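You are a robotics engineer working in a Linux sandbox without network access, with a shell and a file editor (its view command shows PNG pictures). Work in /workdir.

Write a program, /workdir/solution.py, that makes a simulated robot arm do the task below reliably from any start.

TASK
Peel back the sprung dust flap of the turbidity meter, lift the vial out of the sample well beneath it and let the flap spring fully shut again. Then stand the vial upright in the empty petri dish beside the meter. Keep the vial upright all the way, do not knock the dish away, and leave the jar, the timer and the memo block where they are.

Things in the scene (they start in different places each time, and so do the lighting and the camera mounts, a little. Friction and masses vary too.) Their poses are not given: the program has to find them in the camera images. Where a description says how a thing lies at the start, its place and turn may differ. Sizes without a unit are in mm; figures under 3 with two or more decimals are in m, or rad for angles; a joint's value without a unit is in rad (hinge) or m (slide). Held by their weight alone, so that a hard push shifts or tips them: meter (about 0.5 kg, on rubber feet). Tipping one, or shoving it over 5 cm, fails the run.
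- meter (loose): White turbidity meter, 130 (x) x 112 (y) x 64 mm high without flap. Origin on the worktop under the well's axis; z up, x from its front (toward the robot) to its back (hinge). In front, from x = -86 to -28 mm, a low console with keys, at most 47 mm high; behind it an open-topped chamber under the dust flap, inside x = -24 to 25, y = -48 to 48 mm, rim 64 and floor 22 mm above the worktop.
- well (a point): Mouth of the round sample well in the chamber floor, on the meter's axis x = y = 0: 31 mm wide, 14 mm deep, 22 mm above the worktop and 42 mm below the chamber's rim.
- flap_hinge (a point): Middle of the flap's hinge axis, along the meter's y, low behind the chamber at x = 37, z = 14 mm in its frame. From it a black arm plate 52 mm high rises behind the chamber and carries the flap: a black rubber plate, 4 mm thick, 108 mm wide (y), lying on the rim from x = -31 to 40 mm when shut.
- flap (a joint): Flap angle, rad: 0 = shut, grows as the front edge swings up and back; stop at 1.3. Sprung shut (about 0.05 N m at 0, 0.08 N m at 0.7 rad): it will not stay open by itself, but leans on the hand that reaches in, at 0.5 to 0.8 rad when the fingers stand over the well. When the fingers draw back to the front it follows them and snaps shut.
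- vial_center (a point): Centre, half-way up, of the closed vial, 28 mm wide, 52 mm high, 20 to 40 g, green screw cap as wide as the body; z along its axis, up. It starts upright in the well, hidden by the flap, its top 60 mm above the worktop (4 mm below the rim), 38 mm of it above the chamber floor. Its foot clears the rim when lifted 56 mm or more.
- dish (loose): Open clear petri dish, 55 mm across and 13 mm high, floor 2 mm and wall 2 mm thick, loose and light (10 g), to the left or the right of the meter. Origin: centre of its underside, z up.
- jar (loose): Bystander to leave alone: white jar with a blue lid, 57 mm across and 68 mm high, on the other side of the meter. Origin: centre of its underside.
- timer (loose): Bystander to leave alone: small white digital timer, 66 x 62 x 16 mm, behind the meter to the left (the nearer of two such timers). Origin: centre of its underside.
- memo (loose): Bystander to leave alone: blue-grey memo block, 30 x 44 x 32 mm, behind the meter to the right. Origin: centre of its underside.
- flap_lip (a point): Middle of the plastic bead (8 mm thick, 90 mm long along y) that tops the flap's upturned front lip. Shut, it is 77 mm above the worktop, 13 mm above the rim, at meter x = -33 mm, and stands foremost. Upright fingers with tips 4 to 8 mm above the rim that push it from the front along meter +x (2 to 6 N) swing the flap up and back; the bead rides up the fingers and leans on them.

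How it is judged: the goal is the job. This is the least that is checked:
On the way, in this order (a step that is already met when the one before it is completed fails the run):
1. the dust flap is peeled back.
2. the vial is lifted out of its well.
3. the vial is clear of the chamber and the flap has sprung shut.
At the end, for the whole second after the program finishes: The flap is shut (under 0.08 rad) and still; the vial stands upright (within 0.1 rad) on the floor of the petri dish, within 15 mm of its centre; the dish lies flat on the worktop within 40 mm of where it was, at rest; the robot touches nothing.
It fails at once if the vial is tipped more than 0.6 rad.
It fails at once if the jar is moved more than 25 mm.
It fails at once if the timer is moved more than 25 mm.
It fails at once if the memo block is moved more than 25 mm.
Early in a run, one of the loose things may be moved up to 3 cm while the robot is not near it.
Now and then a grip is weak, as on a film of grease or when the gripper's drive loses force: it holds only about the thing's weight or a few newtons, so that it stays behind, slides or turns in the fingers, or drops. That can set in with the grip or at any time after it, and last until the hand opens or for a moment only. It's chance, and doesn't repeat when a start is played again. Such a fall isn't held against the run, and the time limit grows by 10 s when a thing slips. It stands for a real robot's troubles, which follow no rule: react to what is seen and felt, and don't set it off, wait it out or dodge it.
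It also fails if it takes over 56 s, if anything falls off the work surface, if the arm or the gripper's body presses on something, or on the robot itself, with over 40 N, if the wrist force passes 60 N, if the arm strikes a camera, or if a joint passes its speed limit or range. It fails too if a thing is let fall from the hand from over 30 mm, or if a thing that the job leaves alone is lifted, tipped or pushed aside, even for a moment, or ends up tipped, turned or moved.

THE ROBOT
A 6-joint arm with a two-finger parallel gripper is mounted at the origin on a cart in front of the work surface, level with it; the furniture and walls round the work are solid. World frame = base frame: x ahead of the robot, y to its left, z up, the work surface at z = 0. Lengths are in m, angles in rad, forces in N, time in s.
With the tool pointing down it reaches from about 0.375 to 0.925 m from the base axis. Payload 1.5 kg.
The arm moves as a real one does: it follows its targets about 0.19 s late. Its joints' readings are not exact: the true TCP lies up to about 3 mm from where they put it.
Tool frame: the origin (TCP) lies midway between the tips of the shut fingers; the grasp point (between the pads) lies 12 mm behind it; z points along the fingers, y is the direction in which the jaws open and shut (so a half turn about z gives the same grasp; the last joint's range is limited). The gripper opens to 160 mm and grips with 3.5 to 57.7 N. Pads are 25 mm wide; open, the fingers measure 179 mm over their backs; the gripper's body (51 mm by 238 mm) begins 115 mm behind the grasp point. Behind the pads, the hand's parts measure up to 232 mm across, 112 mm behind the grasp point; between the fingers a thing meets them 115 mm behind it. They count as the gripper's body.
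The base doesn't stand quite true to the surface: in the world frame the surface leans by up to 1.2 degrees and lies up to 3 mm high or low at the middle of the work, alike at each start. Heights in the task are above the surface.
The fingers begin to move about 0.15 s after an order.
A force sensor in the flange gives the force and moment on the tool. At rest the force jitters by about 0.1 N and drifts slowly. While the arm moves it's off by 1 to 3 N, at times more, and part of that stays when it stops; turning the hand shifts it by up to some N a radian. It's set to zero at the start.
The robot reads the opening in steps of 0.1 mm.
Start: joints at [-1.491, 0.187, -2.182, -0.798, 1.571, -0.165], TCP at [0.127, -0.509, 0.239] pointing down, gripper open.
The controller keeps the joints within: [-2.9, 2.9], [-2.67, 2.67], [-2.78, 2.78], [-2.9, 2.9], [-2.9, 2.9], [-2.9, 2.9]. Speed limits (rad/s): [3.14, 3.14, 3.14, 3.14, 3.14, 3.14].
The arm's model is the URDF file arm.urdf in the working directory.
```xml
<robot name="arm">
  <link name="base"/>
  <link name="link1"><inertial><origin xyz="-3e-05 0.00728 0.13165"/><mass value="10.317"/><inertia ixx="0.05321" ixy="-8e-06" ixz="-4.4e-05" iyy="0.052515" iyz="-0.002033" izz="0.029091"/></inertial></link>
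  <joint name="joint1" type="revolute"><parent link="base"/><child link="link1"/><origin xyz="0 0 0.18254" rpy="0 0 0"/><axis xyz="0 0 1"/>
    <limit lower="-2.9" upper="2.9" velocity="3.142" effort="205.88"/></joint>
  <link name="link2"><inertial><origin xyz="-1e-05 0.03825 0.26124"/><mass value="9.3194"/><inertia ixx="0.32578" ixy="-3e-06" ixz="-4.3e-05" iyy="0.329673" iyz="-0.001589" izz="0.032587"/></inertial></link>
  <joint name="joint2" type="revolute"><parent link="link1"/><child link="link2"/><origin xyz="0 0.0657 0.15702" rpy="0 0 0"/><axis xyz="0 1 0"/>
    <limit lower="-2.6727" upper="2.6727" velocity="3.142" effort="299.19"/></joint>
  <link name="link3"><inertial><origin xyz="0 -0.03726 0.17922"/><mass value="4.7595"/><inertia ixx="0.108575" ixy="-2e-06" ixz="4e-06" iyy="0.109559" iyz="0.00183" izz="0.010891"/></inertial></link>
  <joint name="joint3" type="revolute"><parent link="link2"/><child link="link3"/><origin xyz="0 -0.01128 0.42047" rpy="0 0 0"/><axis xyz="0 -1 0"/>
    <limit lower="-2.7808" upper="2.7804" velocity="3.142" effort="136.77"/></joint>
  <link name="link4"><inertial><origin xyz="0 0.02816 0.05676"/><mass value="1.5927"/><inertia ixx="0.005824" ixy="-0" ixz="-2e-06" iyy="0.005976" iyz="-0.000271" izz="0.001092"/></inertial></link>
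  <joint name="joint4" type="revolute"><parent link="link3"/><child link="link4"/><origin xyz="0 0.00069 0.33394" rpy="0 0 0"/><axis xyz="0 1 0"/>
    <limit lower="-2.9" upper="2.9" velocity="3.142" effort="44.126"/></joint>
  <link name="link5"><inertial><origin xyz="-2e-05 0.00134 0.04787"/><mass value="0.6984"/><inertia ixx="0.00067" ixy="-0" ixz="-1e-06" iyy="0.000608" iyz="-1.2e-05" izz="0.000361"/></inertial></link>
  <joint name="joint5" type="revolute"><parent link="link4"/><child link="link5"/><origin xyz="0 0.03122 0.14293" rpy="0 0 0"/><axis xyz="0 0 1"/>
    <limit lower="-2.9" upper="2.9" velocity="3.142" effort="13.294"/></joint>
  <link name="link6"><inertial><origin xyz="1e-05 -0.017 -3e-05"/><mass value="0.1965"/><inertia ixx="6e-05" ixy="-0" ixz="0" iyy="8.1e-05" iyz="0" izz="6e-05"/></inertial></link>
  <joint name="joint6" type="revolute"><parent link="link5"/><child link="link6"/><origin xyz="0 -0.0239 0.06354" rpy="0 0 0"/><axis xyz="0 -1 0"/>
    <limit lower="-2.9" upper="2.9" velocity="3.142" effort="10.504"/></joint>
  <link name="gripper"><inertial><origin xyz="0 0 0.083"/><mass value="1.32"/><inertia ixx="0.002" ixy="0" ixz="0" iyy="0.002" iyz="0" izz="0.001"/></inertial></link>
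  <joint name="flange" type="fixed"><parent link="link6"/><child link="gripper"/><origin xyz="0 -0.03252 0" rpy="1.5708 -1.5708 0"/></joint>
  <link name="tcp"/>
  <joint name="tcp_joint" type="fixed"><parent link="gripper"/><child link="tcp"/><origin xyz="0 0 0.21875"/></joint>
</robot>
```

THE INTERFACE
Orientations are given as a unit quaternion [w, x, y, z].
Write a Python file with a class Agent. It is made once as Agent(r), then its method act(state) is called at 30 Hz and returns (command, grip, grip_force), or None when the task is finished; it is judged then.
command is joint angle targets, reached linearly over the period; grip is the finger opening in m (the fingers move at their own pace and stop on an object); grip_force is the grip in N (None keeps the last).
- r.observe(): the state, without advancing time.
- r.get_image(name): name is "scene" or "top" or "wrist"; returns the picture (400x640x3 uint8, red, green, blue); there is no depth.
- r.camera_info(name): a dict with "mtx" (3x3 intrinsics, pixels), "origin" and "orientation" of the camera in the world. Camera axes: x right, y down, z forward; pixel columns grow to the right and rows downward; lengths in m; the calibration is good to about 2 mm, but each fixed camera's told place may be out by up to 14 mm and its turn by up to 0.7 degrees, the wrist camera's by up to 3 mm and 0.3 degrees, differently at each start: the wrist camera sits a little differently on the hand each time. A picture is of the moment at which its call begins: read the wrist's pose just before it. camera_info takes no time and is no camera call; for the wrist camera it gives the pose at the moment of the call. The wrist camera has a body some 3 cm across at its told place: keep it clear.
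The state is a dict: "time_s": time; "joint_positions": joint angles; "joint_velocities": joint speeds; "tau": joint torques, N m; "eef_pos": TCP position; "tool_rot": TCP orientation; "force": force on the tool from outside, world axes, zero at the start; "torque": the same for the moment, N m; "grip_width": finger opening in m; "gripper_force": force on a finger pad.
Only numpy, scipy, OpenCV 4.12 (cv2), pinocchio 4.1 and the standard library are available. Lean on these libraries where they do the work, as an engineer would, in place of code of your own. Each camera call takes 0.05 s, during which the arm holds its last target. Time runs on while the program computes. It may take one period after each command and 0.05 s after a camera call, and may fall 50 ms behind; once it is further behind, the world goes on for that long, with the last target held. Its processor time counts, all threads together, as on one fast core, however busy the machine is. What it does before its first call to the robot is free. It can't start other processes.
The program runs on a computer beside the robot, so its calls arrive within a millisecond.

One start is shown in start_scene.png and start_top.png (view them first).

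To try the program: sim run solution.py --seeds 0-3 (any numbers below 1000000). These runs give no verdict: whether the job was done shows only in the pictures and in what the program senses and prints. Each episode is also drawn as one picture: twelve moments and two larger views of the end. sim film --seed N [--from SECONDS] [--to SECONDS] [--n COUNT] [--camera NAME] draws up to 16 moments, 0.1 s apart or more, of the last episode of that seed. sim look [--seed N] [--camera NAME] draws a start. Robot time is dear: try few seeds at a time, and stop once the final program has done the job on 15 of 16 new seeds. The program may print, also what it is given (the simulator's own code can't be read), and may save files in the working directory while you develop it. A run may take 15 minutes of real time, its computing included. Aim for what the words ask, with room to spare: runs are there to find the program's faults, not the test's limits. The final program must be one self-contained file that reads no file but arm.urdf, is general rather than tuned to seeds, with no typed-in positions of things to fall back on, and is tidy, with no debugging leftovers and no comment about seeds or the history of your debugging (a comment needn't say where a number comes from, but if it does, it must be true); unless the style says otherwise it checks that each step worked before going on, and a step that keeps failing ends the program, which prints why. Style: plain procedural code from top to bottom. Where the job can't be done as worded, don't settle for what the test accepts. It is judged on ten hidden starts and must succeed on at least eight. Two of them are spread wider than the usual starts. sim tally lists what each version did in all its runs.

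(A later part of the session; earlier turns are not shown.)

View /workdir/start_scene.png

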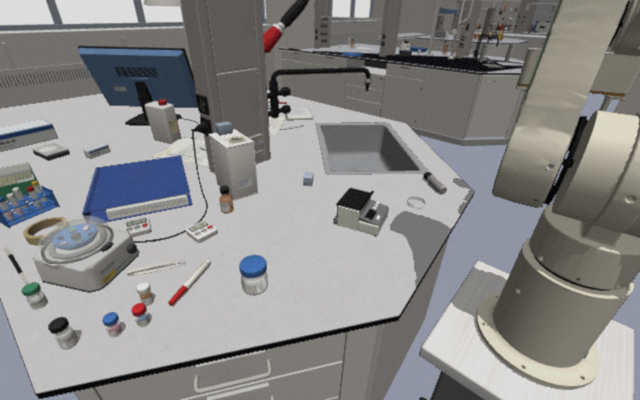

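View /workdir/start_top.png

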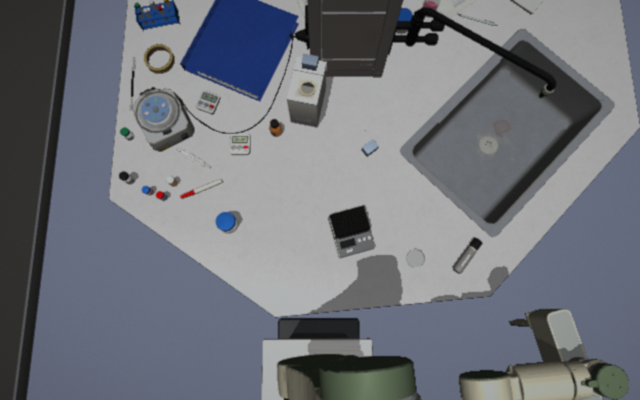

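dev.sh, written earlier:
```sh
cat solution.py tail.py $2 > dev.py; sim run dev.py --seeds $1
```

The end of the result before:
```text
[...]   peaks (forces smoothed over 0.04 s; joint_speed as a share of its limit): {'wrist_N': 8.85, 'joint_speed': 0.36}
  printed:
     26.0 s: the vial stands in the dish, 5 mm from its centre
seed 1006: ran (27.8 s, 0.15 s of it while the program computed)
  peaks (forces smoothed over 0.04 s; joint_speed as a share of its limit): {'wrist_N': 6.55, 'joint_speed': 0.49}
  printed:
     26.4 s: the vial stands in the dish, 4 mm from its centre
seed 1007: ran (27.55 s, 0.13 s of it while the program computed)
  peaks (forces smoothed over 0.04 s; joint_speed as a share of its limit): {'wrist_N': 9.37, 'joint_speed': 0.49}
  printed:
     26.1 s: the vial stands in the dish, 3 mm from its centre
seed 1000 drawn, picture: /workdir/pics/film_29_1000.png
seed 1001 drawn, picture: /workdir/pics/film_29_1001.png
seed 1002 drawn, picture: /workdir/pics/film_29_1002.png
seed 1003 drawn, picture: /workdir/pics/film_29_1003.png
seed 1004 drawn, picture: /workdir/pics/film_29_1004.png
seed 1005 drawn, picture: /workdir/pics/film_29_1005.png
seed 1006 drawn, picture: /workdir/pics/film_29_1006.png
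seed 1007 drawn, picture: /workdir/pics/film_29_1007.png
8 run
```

```bash
cd /workdir; cat > ends.py <<'E'
import cv2,numpy as np,sys,glob
ims=[]
for s in sys.argv[1:]:
    f=sorted(glob.glob(f'pics/film_*_{s}.png'),key=lambda x:int(x.split('_')[1]))[-1]; im=cv2.imread(f)
    e=im[675:]; a=cv2.resize(im[:225,:300],(600,450)); b=cv2.resize(im[450:675,900:],(600,450))
    row=np.hstack([e[:450,150:450],a[100:400,100:500].copy() if 0 else a[:,100:500],b[:,100:500]]); cv2.putText(row,s,(5,440),0,1,(0,0,255),2); ims.append(cv2.resize(row,None,fx=.87,fy=.87))
cv2.imwrite('m.png',np.vstack([np.hstack(ims[i:i+2]) for i in range(0,len(ims),2)]))
E
python3 ends.py $(seq 1000 1007)
```

View /workdir/m.png

View /workdir/pics/film_29_1004.png

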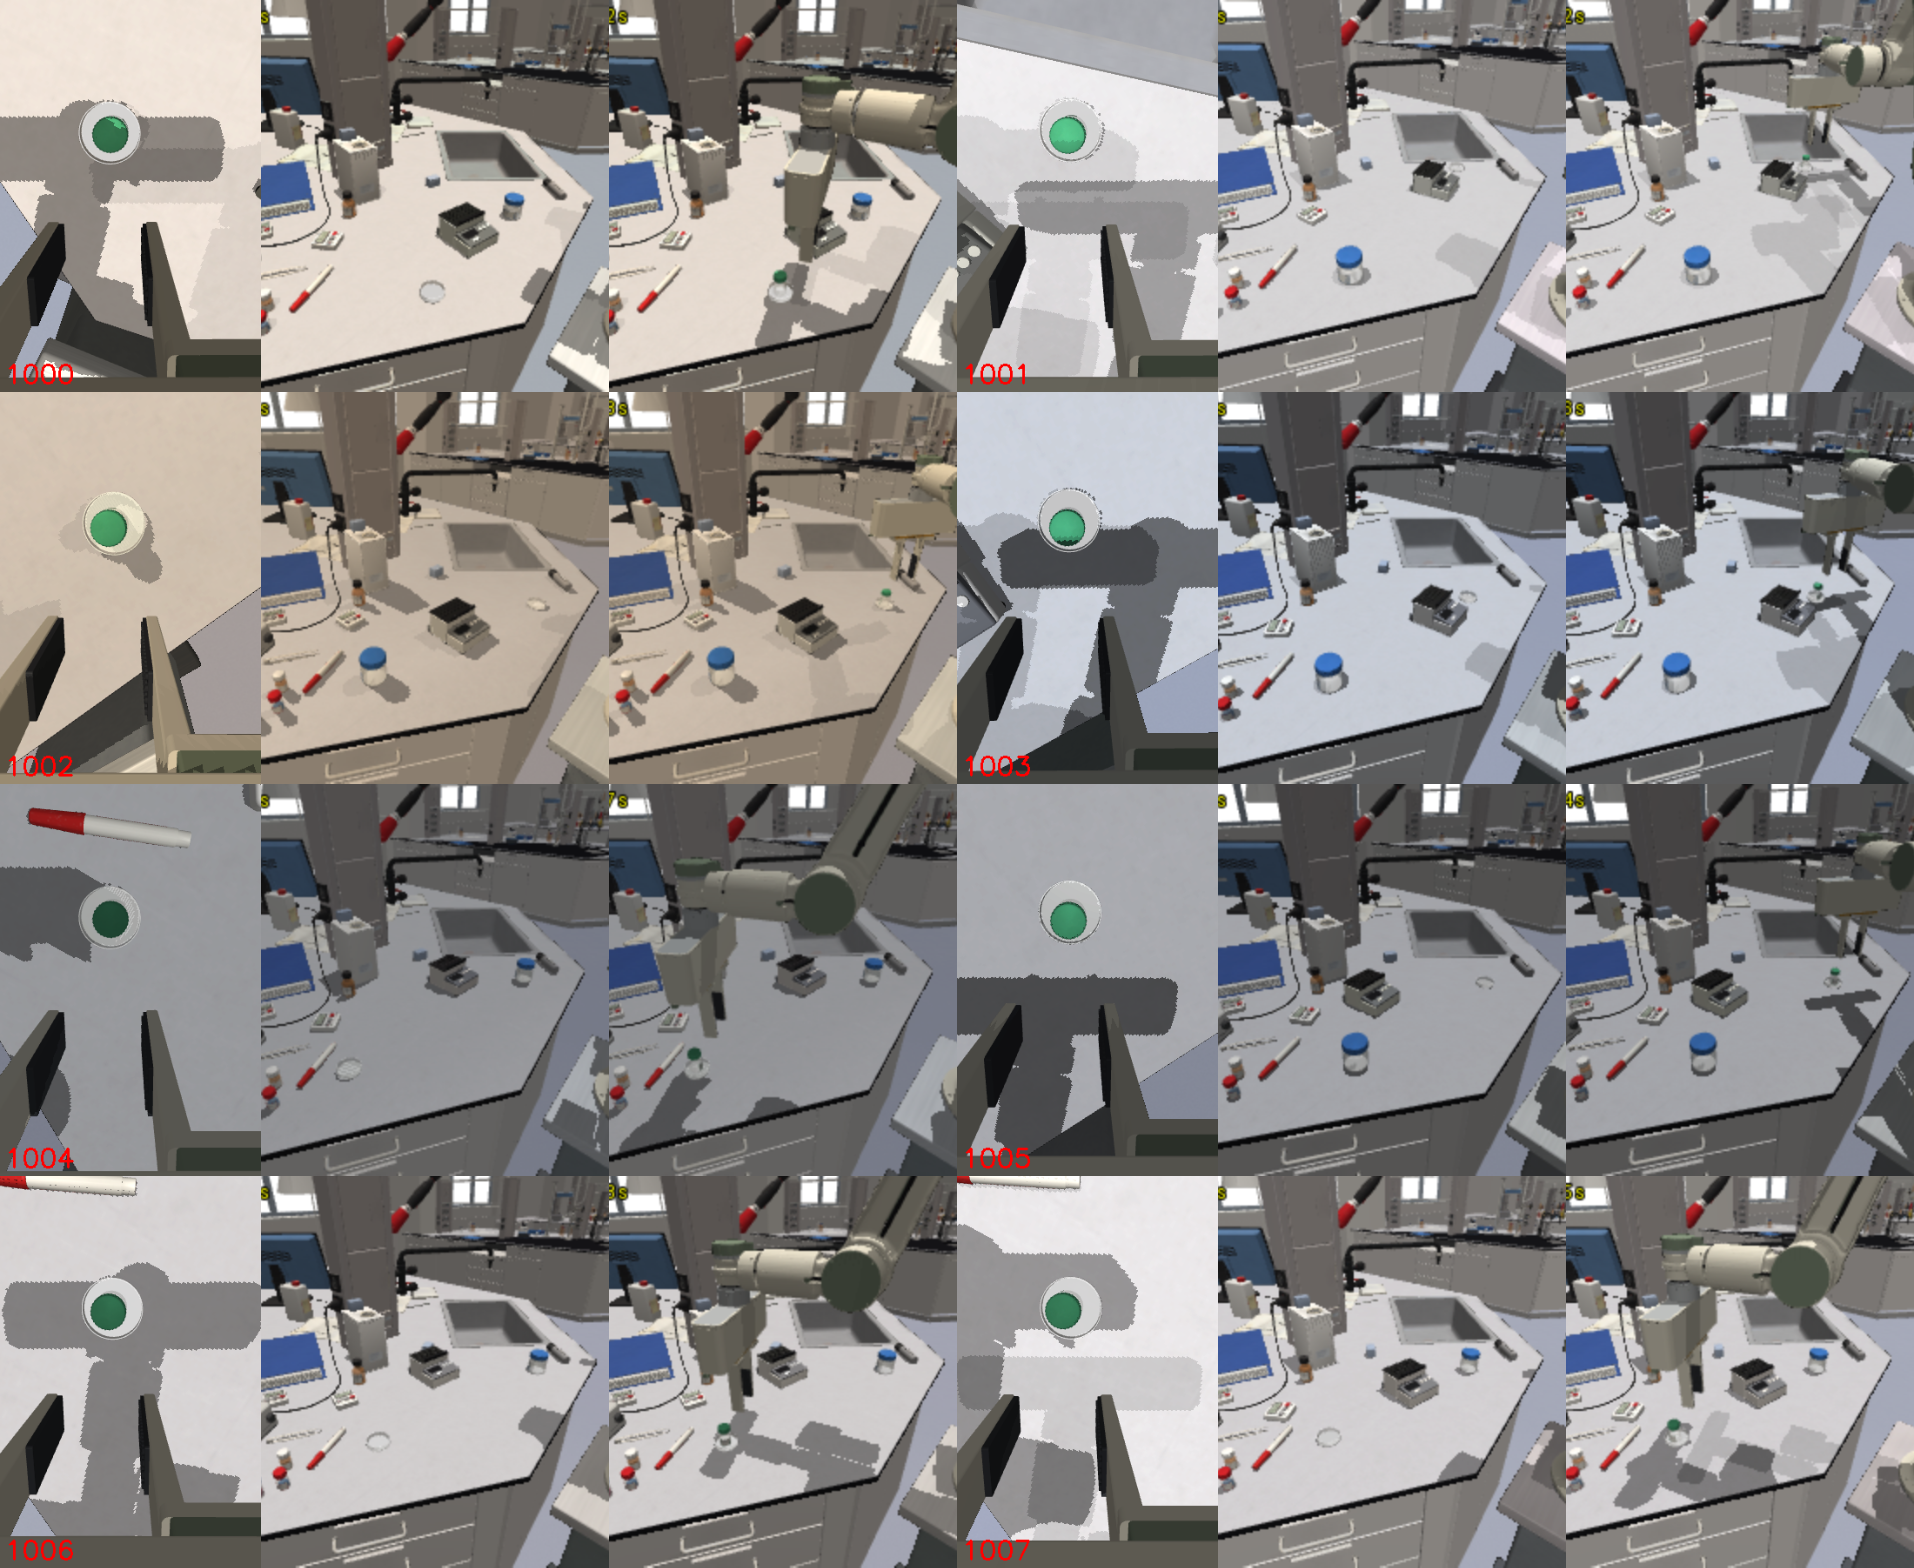

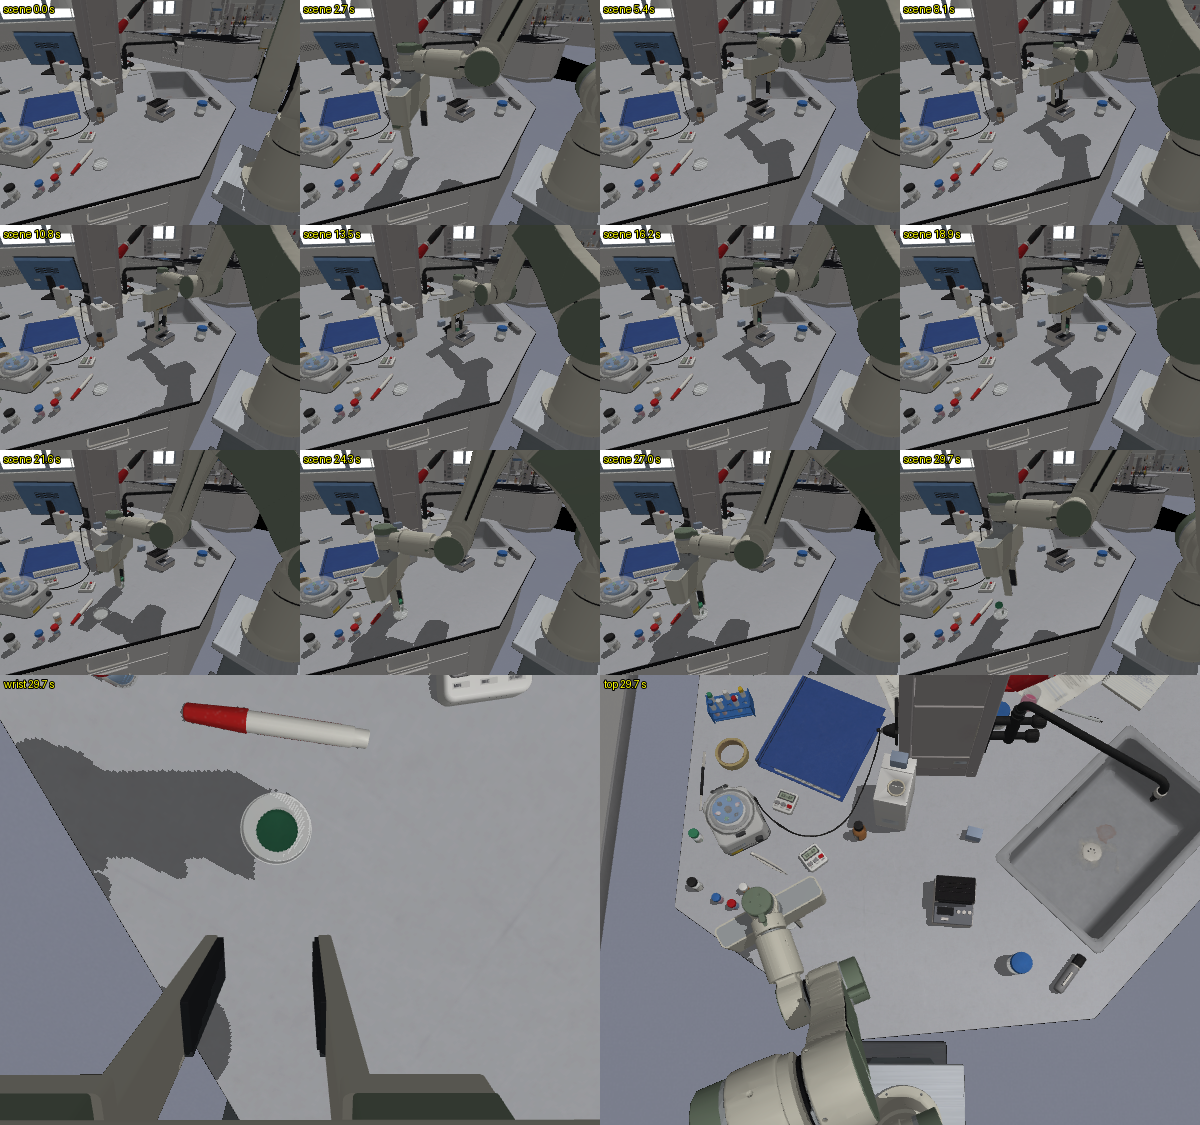

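```bash
cd /workdir; sed -n '1,/the steps/p' solution.py; python3 -m pyflakes solution.py 2>&1 | head; awk 'length>120' solution.py
```

```bash
cd /workdir; sim run solution.py --seeds 1008-1015 | grep -v drawn; python3 ends.py $(seq 1008 1015)
```

View /workdir/m.png

```text
"""Take the vial from under the turbidity meter's flap and stand it in the petri dish.

The top camera finds the meter and the dish roughly and the wrist camera exactly;
heights are found by touch. While the vial is in the hand its green cap is watched,
and after a slip it is put down and gripped afresh.

Functions that move the arm are generators which yield once per control period.
"""
from itertools import chain
from types import SimpleNamespace

import cv2
import numpy as np
import pinocchio as pin
from scipy.ndimage import map_coordinates
from scipy.optimize import least_squares
from scipy.spatial.transform import Rotation

PERIOD = 1 / 30
UP = np.array([0.0, 0.0, 1.0])
TRIES = 4

# Sizes of the things. Places on the meter are in its own frame.
RIM = 0.064
FLAP_TOP = 0.068
FLAP_X = (-0.031, 0.040)
FLAP_HALF = 0.054
CONSOLE_FRONT = -0.086
CONSOLE_TOP = 0.047
WELL_FLOOR = 0.008
VIAL_RADIUS = 0.014
VIAL_HEIGHT = 0.052
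DISH_RADIUS = 0.0265    # to the middle of its wall
DISH_HEIGHT = 0.013
DISH_FLOOR = 0.002

# How the hand works. Heights are those of the fingertips above the worktop.
NEAR_REACH = 0.380      # closer to the base than this the hand has to lean
JAWS_WIDE = 0.160
JAWS_CHAMBER = 0.056    # passes round a vial that leans in the well
JAWS_WORKTOP = 0.046
GRIP_FORCE = 25.0
STICK_OUT = 0.019       # the vial's foot hangs this far below the fingertips
PAD_LEAD = 0.003        # the pads sit behind the vial's axis, so that the flap leans on them alone
LOOK_Z = 0.125
PUSH_Z = RIM + 0.006
LIFT_Z = RIM + STICK_OUT + 0.008
FRONT_Z = CONSOLE_TOP + STICK_OUT + 0.008
CARRY_Z = DISH_HEIGHT + STICK_OUT + 0.011
PEEK_X = 0.010          # from here the cap shows under the peeled flap
PAST_RIM_X = -0.043     # the vial is past the chamber's front wall
FRONT_X = -0.060        # over the console, clear of the shut flap's lip
CLEAR_X, CLEAR_Y = -0.120, 0.097    # in front of or beside these the hand may go low
SLIP_PIXELS = 5.0
SLIDE_PER_PIXEL = 0.0012

MODEL = pin.buildModelFromUrdf("arm.urdf")
DATA = MODEL.createData()
TCP = MODEL.getFrameId("tcp")
cv2.setNumThreads(1)


class Stop(Exception):
    """A step has failed for good."""


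def report(arm, *words):
    print(f"{arm.state['time_s']:5.1f} s:", *words)


def turn(yaw):
    return Rotation.from_euler("z", yaw).as_matrix()


def bearing(point):
    return np.arctan2(point[1], point[0])


def at_height(point, z):
    return np.append(point[:2], z)


def on_meter(meter, x, y, z):
    return meter.origin + turn(meter.yaw) @ [x, y, z]


def in_meter_frame(meter, point):
    return (point - meter.origin) @ turn(meter.yaw)


# ---------------------------------------------------------------- seeing

def take(arm, name="wrist"):
    """A picture together with the camera's pose."""
    info = arm.robot.camera_info(name)
    rot = Rotation.from_quat(info["orientation"], scalar_first=True).as_matrix()
    return SimpleNamespace(mtx=info["mtx"], origin=info["origin"], rot=rot, image=arm.robot.get_image(name))


def project(shot, points):
    p = (points - shot.origin) @ shot.rot @ shot.mtx.T
    return p[..., :2] / p[..., 2:]


def unproject(shot, pixels, z):
    rays = np.insert(pixels, 2, 1.0, axis=-1) @ np.linalg.inv(shot.mtx).T @ shot.rot.T
    return shot.origin + rays * (z - shot.origin[2]) / rays[..., 2:]


def plan_view(shot, centre, half, step):
    """The picture resampled on a level grid round centre, and that grid."""
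    x, y = (centre[i] + np.arange(-half[i], half[i], step) for i in (0, 1))
    grid = np.stack(np.broadcast_arrays(x[:, None], y[None, :], centre[2]), axis=-1)
    pixels = project(shot, grid).astype(np.float32)
    view = cv2.remap(shot.image, pixels, None, cv2.INTER_LINEAR, borderMode=cv2.BORDER_REPLICATE)
    return view.astype(np.float32), grid


def peak(score):
    return np.unravel_index(score.argmax(), score.shape)


def find_flap(shot, centre, half, step):
    """Rough place (over the well) and yaw of the flap: a dark plate with a light border."""
    view, grid = plan_view(shot, centre, half, step)
    light = np.log(view.max(axis=2) + 10)
    n = int(0.085 / step)
    u, v = np.mgrid[-n:n + 1, -n:n + 1] * step
    matches = []
    for yaw in np.arange(-0.8, 0.81, 0.08):
        x = np.cos(yaw) * u + np.sin(yaw) * v
        y = np.abs(np.cos(yaw) * v - np.sin(yaw) * u)
        plate = (x > FLAP_X[0]) & (x < FLAP_X[1]) & (y < FLAP_HALF)
        border = (x > FLAP_X[0]) & (x < FLAP_X[1] + 0.012) & (y < FLAP_HALF + 0.012) & ~plate
        score = cv2.filter2D(light, -1, border / border.sum() - plate / plate.sum())
        matches.append((score.max(), grid[peak(score)], yaw))
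    return max(matches, key=lambda match: match[0])[1:]


def fit_flap(shot, top, yaw):
    """Fit the shut flap's side and back edges: share of the outline that agrees, place, yaw."""
    along, across = np.linspace(-0.025, 0.034, 25), np.linspace(-0.048, 0.048, 40)
    edge = np.array([(x, s * FLAP_HALF, 0) for s in (-1, 1) for x in along] + [(FLAP_X[1], y, 0) for y in across])
    outward = np.array([(0, s, 0) for s in (-1, 1) for _ in along] + [(1, 0, 0) for _ in across])
    light = np.log(cv2.GaussianBlur(shot.image.mean(axis=2), (0, 0), 0.7) + 30)

    def outline(pose, points):
        return project(shot, points @ turn(pose[3]).T + pose[:3])

    pose = np.append(top, yaw)
    for reach in (12, 4):
        pixels = outline(pose, edge)
        normal = outline(pose, edge + 0.001 * outward) - pixels
        normal /= np.linalg.norm(normal, axis=1, keepdims=True)
        offsets = np.arange(-reach, reach, 0.2)
        probes = pixels[:, None] + offsets[:, None] * normal[:, None]
        profile = map_coordinates(light, [probes[..., 1], probes[..., 0]], order=1, mode="nearest")
        rise = profile[:, 8:] - profile[:, :-8]
        seen = pixels + offsets[4 + rise.argmax(axis=1), None] * normal
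        fit = least_squares(lambda p: np.sum((outline(p, edge) - seen) * normal, axis=1), pose,
                            loss="soft_l1", f_scale=0.5, x_scale=0.001)
        pose = fit.x
    return np.mean(np.abs(fit.fun) < 1.0), pose[:3], pose[3]


def see_flap(shot, meter):
    """Place and yaw of the shut flap near where the meter is thought to be, or None."""
    rough = find_flap(shot, at_height(meter.origin, FLAP_TOP), (0.12, 0.12), 0.002)
    agreement, top, yaw = fit_flap(shot, *rough)
    return (top, yaw) if agreement > 0.7 else None


def ring_scores(view, step, faint):
    """For each point of a plan view, how well the edges round it form a ring of the dish's size.

    Edges steeper than faint count alike, and the weaker arcs decide, so half rings score little.
    """
    gx, gy = np.gradient(cv2.GaussianBlur(np.log(view.mean(axis=2) + 10), (0, 0), 0.8))
    weight = gx ** 2 + gy ** 2 + faint ** 2
    cos2, sin2 = (gx ** 2 - gy ** 2) / weight, 2 * gx * gy / weight
    n = int(1.3 * DISH_RADIUS / step)
    u, v = np.mgrid[-n:n + 1, -n:n + 1] * step
    ring = np.exp(-0.5 * ((np.hypot(u, v) - DISH_RADIUS) / (1.2 * step)) ** 2)
    angle = np.arctan2(v, u)
    arcs = []
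    for k in range(8):
        arc = ring * (np.floor(angle * 4 / np.pi) % 8 == k)
        arc /= arc.sum()
        arcs.append(cv2.filter2D(cos2, -1, arc * np.cos(2 * angle)) + cv2.filter2D(sin2, -1, arc * np.sin(2 * angle)))
    return np.sort(arcs, axis=0)[:5].mean(axis=0)


def dish_candidates(shot, meter):
    """The likeliest places for the dish in a top picture, best first."""
    step = 0.002
    view, grid = plan_view(shot, (0.44, 0.0, 0.6 * DISH_HEIGHT), (0.24, 0.48), step)
    score = ring_scores(view, step, 0.01)
    # Rule out tinted things, the jar's blue lid with its foot and shadow, and the meter.
    tint = cv2.blur(np.log((view[..., 2] + 20) / (view[..., 0] + 20)), (17, 17))
    tint -= np.median(tint)
    score[np.abs(tint) > 0.15] = -1
    score[cv2.distanceTransform((tint < 0.7).astype(np.uint8), cv2.DIST_L2, 3) * step < 0.08] = -1
    local = in_meter_frame(meter, grid)
    score[(np.abs(local[..., 0] + 0.02) < 0.085) & (np.abs(local[..., 1]) < 0.075)] = -1
    places = []
    for _ in range(TRIES):
        places.append(grid[peak(score)])
        score[np.linalg.norm(grid - places[-1], axis=2) < 0.05] = -1
    return places


def find_dish(shot, guess):
    """The dish's centre near guess in a wrist picture, or None."""
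    step = 0.001
    view, grid = plan_view(shot, guess, (0.085, 0.085), step)
    score = ring_scores(view, step, 0.004)
    return grid[peak(score)] if score.max() > 0.22 else None


def find_cap(shot, near, within):
    """Pixels of the largest green patch within so many pixels of near, or None."""
    red, green, blue = cv2.split(cv2.GaussianBlur(shot.image.astype(np.float32), (0, 0), 1.0))
    mask = (green > 1.3 * red + 4) & (green > 1.08 * blue + 1)
    _, labels, stats, centres = cv2.connectedComponentsWithStats(mask.astype(np.uint8))
    area = stats[:, cv2.CC_STAT_AREA] * (np.linalg.norm(centres - near, axis=1) < within)
    area[0] = 0
    return np.argwhere(labels == area.argmax())[:, ::-1].astype(float) if area.max() >= 25 else None


def cap_edge(cap):
    """The lowest point of the cap in the picture: the last part of it that the flap hides."""
    low = cap[cap[:, 1] >= cap[:, 1].max() - 3]
    return np.array([low[:, 0].mean(), low[:, 1].mean() + 1.0])


# ---------------------------------------------------------------- moving

def solve(q, pos, yaw):
    """Joint angles near q for the fingertips at pos, pointing down."""
    radius = np.hypot(*pos[:2])
    lean = Rotation.from_rotvec(max(NEAR_REACH - radius, 0) / 0.27 * np.cross(UP, pos) / radius)
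    goal = pin.SE3(lean.as_matrix() @ turn(yaw) @ np.diag([1.0, -1.0, -1.0]), pos)
    for _ in range(20):
        pin.framesForwardKinematics(MODEL, DATA, q)
        error = pin.log6(DATA.oMf[TCP].actInv(goal)).vector
        if np.linalg.norm(error) < 1e-5:
            return q
        q = q + np.linalg.solve(pin.computeFrameJacobian(MODEL, DATA, q, TCP), error)
    raise Stop(f"the arm cannot reach {pos.round(3)}")


def aim(arm, pos, yaw):
    arm.q, arm.pos, arm.yaw = solve(arm.q, pos, yaw), pos, yaw
    yield


def wait(seconds):
    for _ in range(round(seconds / PERIOD)):
        yield


def settle(arm):
    yield from wait(0.25)
    for _ in range(15):
        if np.linalg.norm(arm.state["eef_pos"] - arm.pos) < 0.001 and np.abs(arm.state["joint_velocities"]).max() < 0.02:
            return
        yield


def move(arm, pos, speed, yaw=None):
    """Move smoothly to pos at a mean speed, swinging round the base rather than cutting past it."""
    yaw = arm.yaw if yaw is None else yaw
    start, end = (np.array([np.hypot(*p[:2]), bearing(p), p[2], a]) for p, a in ((arm.pos, arm.yaw), (pos, yaw)))
    distance = np.linalg.norm(pos - arm.pos)
    steps = round(max(distance / speed, 1.6 * np.sqrt(distance), abs(yaw - arm.yaw), 0.2) / PERIOD)
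    for phase in np.linspace(0, np.pi, steps + 1)[1:]:
        radius, angle, z, heading = start + (end - start) * (1 - np.cos(phase)) / 2
        yield from aim(arm, np.array([radius * np.cos(angle), radius * np.sin(angle), z]), heading)


def mean_force(arm, count=5):
    total = np.zeros(3)
    for _ in range(count):
        yield
        total += arm.state["force"]
    return total / count


def creep(arm, pos, speed, limit):
    """Move straight to pos at a steady speed; stop and return True if more than limit newtons resist."""
    rest = yield from mean_force(arm, 3)
    distance = np.linalg.norm(pos - arm.pos)
    heading = (pos - arm.pos) / max(distance, 1e-9)
    path = list(np.linspace(arm.pos, pos, int(distance / speed / PERIOD) + 2)[1:]) + [pos] * 9
    for point in path:
        yield from aim(arm, point, arm.yaw)
        if (rest - arm.state["force"]) @ heading > limit:
            yield from aim(arm, point + (arm.state["eef_pos"] - point) @ heading * heading, arm.yaw)
            return True
    return False


def look_at(arm, point, yaw):
    """A wrist picture from nearly straight above point."""
    pos = at_height(point, LOOK_Z) - turn(yaw) @ [0.06, 0, 0]
    pos[:2] *= max(1, NEAR_REACH / np.hypot(*pos[:2]))
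    yield from move(arm, pos, 0.45, yaw)
    yield from settle(arm)
    return take(arm)


# ---------------------------------------------------------------- holding the vial

def over(arm, point, z):
    """Where the fingertips are at height z when the vial's axis passes through point."""
    return at_height(point, z) + PAD_LEAD * turn(arm.yaw)[:, 0]


def holding(arm):
    return 0.020 < arm.state["grip_width"] < 0.031


def close_jaws(arm, edge):
    """Grip, give way sideways until the vial is no longer pushed aside, and mark where its cap shows.

    edge is the point of the cap nearest the robot, for the mark in case the flap hides it.
    """
    rest = yield from mean_force(arm)
    arm.opening = 0.0
    yield from wait(0.55)
    across = turn(arm.yaw)[:, 1]
    for _ in range(3):
        push = ((yield from mean_force(arm, 3)) - rest) @ across
        if abs(push) < 1.5:
            break
        yield from aim(arm, arm.pos + np.sign(push) * 0.0012 * across, arm.yaw)
        yield from wait(0.3)
    shot = take(arm)
    cap = find_cap(shot, project(shot, edge), 80)
    arm.cap_mark = project(shot, edge) if cap is None else cap_edge(cap)


def open_jaws(arm, opening):
    arm.opening = opening
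    yield from wait(0.5)


def cap_shift(arm):
    """How many pixels the cap has risen in the picture since it was gripped; None if it is hidden."""
    cap = find_cap(take(arm), arm.cap_mark, 80)
    return None if cap is None else arm.cap_mark[1] - cap_edge(cap)[1]


def slide(arm):
    """How far, at most, the vial has slid down the fingers."""
    return np.clip((cap_shift(arm) or 0) * SLIDE_PER_PIXEL, 0, VIAL_HEIGHT - STICK_OUT)


def watched(arm, *motions):
    """Make the motions with the vial in the hand; break off and return False if it slips."""
    for tick, _ in enumerate(chain(*motions)):
        yield
        if not holding(arm) or arm.state["gripper_force"] < 0.4 * GRIP_FORCE:
            report(arm, "the grip has given way")
            return False
        if tick % 5 == 4 and abs(cap_shift(arm) or 0) > SLIP_PIXELS:
            report(arm, "the vial has moved in the fingers")
            return False
    return True


def lower_to_rest(arm, meter, slid=0.0):
    """Lower the vial until it stands; True if that is at the level of the worktop or the dish's floor."""
    standing = meter.origin[2] + STICK_OUT + DISH_FLOOR
    yield from move(arm, at_height(arm.pos, min(arm.pos[2], standing + slid + 0.014)), 0.1)
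    yield from wait(0.25)
    yield from creep(arm, at_height(arm.pos, standing - 0.007), 0.010, 2.5)
    return arm.pos[2] < standing + slid + 0.007


# ---------------------------------------------------------------- the steps
        if np.linalg.norm(arm.state["eef_pos"] - arm.pos) < 0.001 and np.abs(arm.state["joint_velocities"]).max() < 0.02:
```

```text
seed 1008: ran (27.22 s, 0.13 s of it while the program computed)
  peaks (forces smoothed over 0.04 s; joint_speed as a share of its limit): {'wrist_N': 9.71, 'joint_speed': 0.42}
  printed:
     25.8 s: the vial stands in the dish, 7 mm from its centre
seed 1009: ran (25.99 s, 0.14 s of it while the program computed)
  peaks (forces smoothed over 0.04 s; joint_speed as a share of its limit): {'wrist_N': 10.12, 'joint_speed': 0.41}
  printed:
     24.6 s: the vial stands in the dish, 2 mm from its centre
seed 1010: ran (31.99 s, 0.12 s of it while the program computed)
  peaks (forces smoothed over 0.04 s; joint_speed as a share of its limit): {'wrist_N': 8.21, 'joint_speed': 0.48}
  printed:
     13.8 s: the grip has given way
     30.6 s: the vial stands in the dish, 3 mm from its centre
seed 1011: ran (26.89 s, 0.14 s of it while the program computed)
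  peaks (forces smoothed over 0.04 s; joint_speed as a share of its limit): {'wrist_N': 10.17, 'joint_speed': 0.49}
  printed:
     25.5 s: the vial stands in the dish, 3 mm from its centre
seed 1012: ran (34.15 s, 0.12 s of it while the program computed)
  peaks (forces smoothed over 0.04 s; joint_speed as a share of its limit): {'wrist_N': 8.98, 'joint_speed': 0.49}
  printed:
     15.1 s: the grip has given way
     32.8 s: the vial stands in the dish, 4 mm from its centre
seed 1013: ran (25.69 s, 0.14 s of it while the program computed)
  peaks (forces smoothed over 0.04 s; joint_speed as a share of its limit): {'wrist_N': 10.43, 'joint_speed': 0.38}
  printed:
     24.3 s: the vial stands in the dish, 2 mm from its centre
seed 1014: ran (25.89 s, 0.14 s of it while the program computed)
  peaks (forces smoothed over 0.04 s; joint_speed as a share of its limit): {'wrist_N': 8.91, 'joint_speed': 0.4}
  printed:
     24.5 s: the vial stands in the dish, 3 mm from its centre
seed 1015: ran (28.12 s, 0.13 s of it while the program computed)
  peaks (forces smoothed over 0.04 s; joint_speed as a share of its limit): {'wrist_N': 7.82, 'joint_speed': 0.39}
  printed:
     26.7 s: the vial stands in the dish, 4 mm from its centre
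8 run
```

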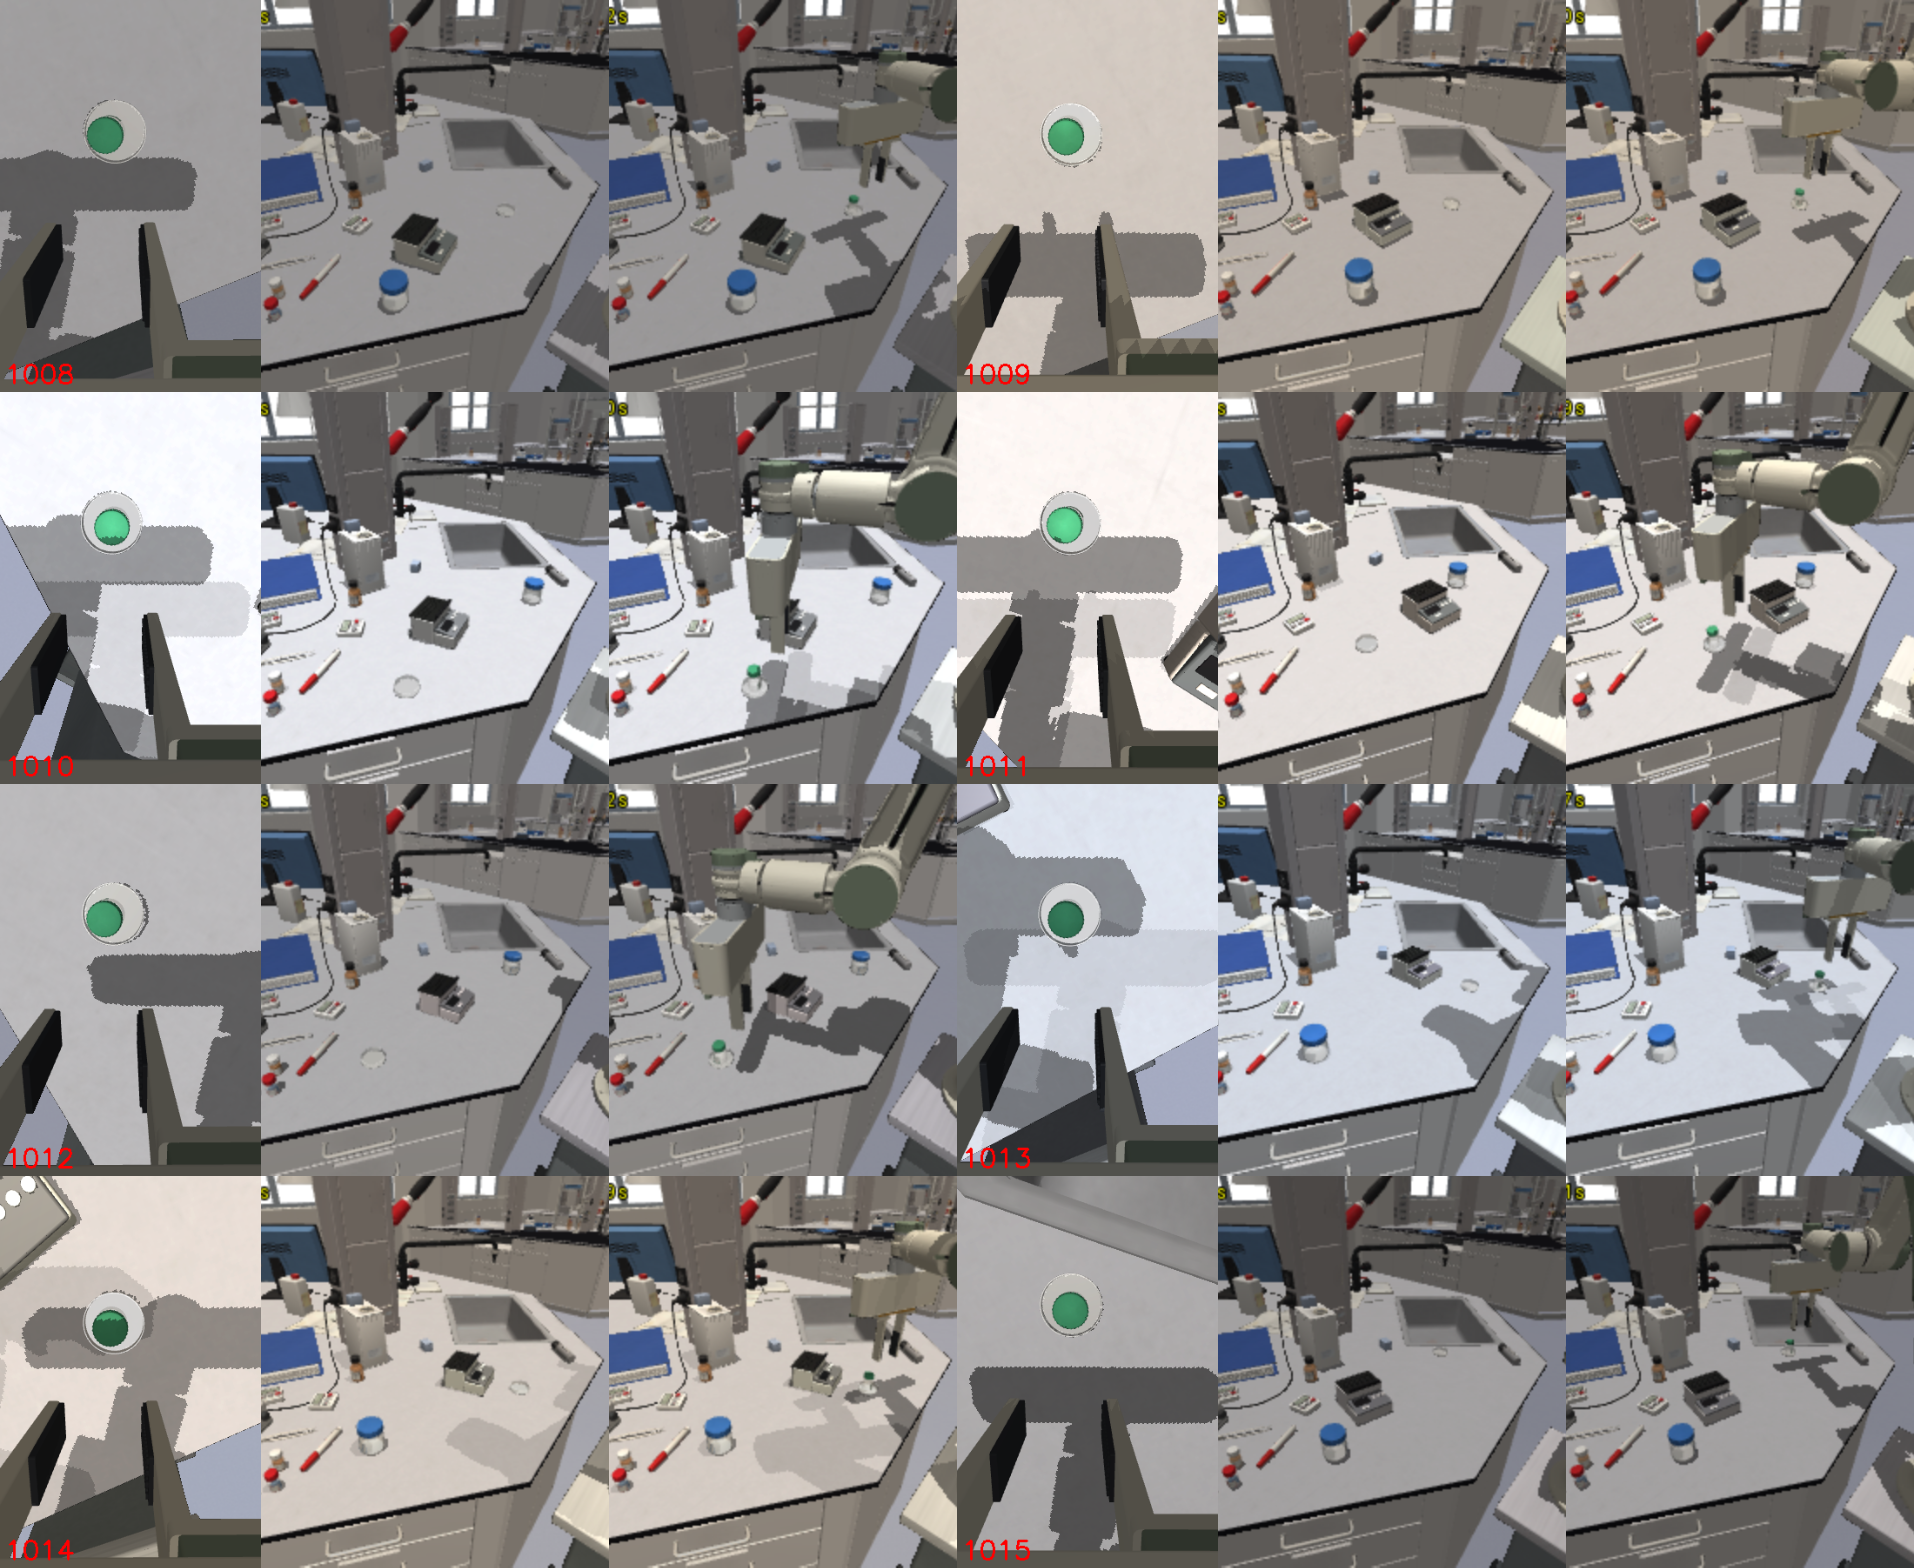

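```bash
cd /workdir; a=$(sim film --seed 1010 --from 13 --to 20 --n 12 --camera wrist | awk '{print $2}'); b=$(sim film --seed 1012 --from 14 --to 22 --n 12 --camera wrist | awk '{print $2}'); python3 -c "
import cv2,numpy as np
cv2.imwrite('pics/weak.png',np.vstack([cv2.imread('$a'),cv2.imread('$b')]))"; mkdir -p devtools; mv t*.py probe*.py vis.py inj*.py dev.py dev.sh show.py lg.py ends.py cnt m.png m1.png d devtools/; rm -rf __pycache__; ls; sim tally solution.py
```

View /workdir/pics/weak.png

```text
arm.urdf
devtools
pics
solution.py
start_scene.png
start_top.png
version 1, probe0.py: 1 runs, on seeds 1; peak wrist force 0 N, highest fall 0 mm, largest shift of a thing to be left alone 0 mm
version 2, probe1.py: 3 runs, on seeds 1,6,11; peak wrist force 2 N, highest fall 0 mm, largest shift of a thing to be left alone 0 mm
version 3, dev.py: 2 runs, on seeds 1,11; peak wrist force 11 N, highest fall 0 mm, largest shift of a thing to be left alone 0 mm
version 4, dev.py: 6 runs, on seeds 2-3,12,20,25,59; peak wrist force 12 N, highest fall 0 mm, largest shift of a thing to be left alone 0 mm
version 5, dev.py: 5 runs, on seeds 31-35; peak wrist force 17 N, highest fall 20 mm, largest shift of a thing to be left alone 0 mm
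version 6, dev.py: 4 runs, on seeds 9,31,57,60; peak wrist force 18 N, highest fall 19 mm, largest shift of a thing to be left alone 0 mm
version 7, solution.py as it stands: 16 runs, on seeds 1000-1015; peak wrist force 11 N, highest fall 0 mm, largest shift of a thing to be left alone 0 mm
```

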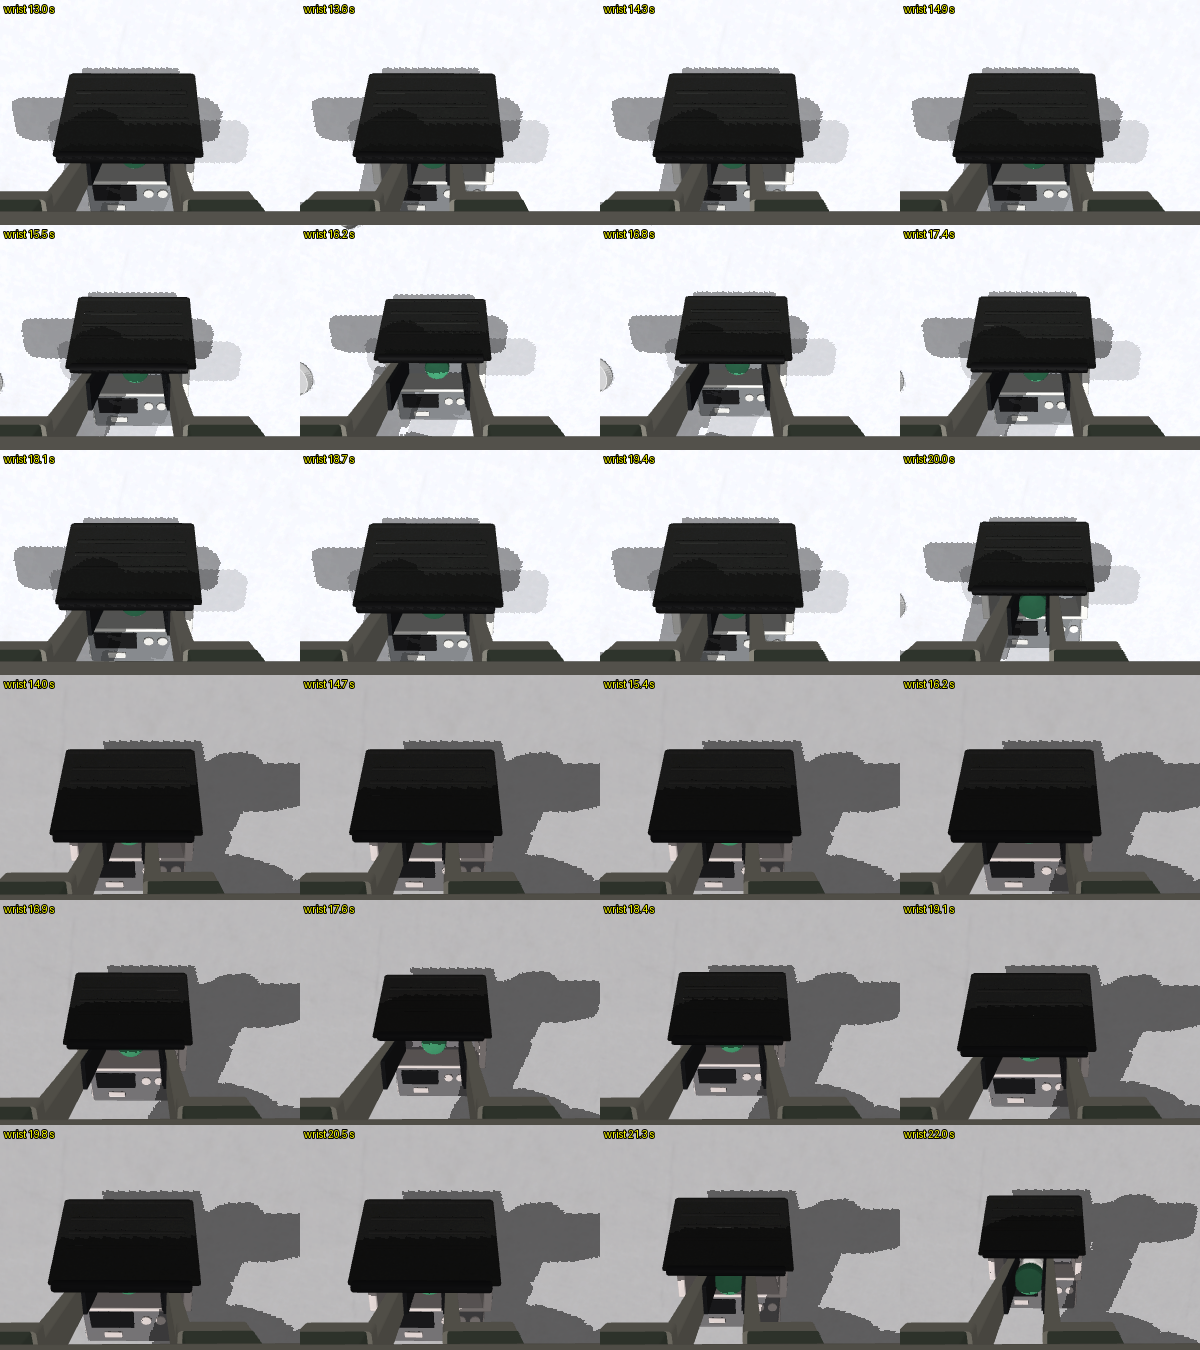

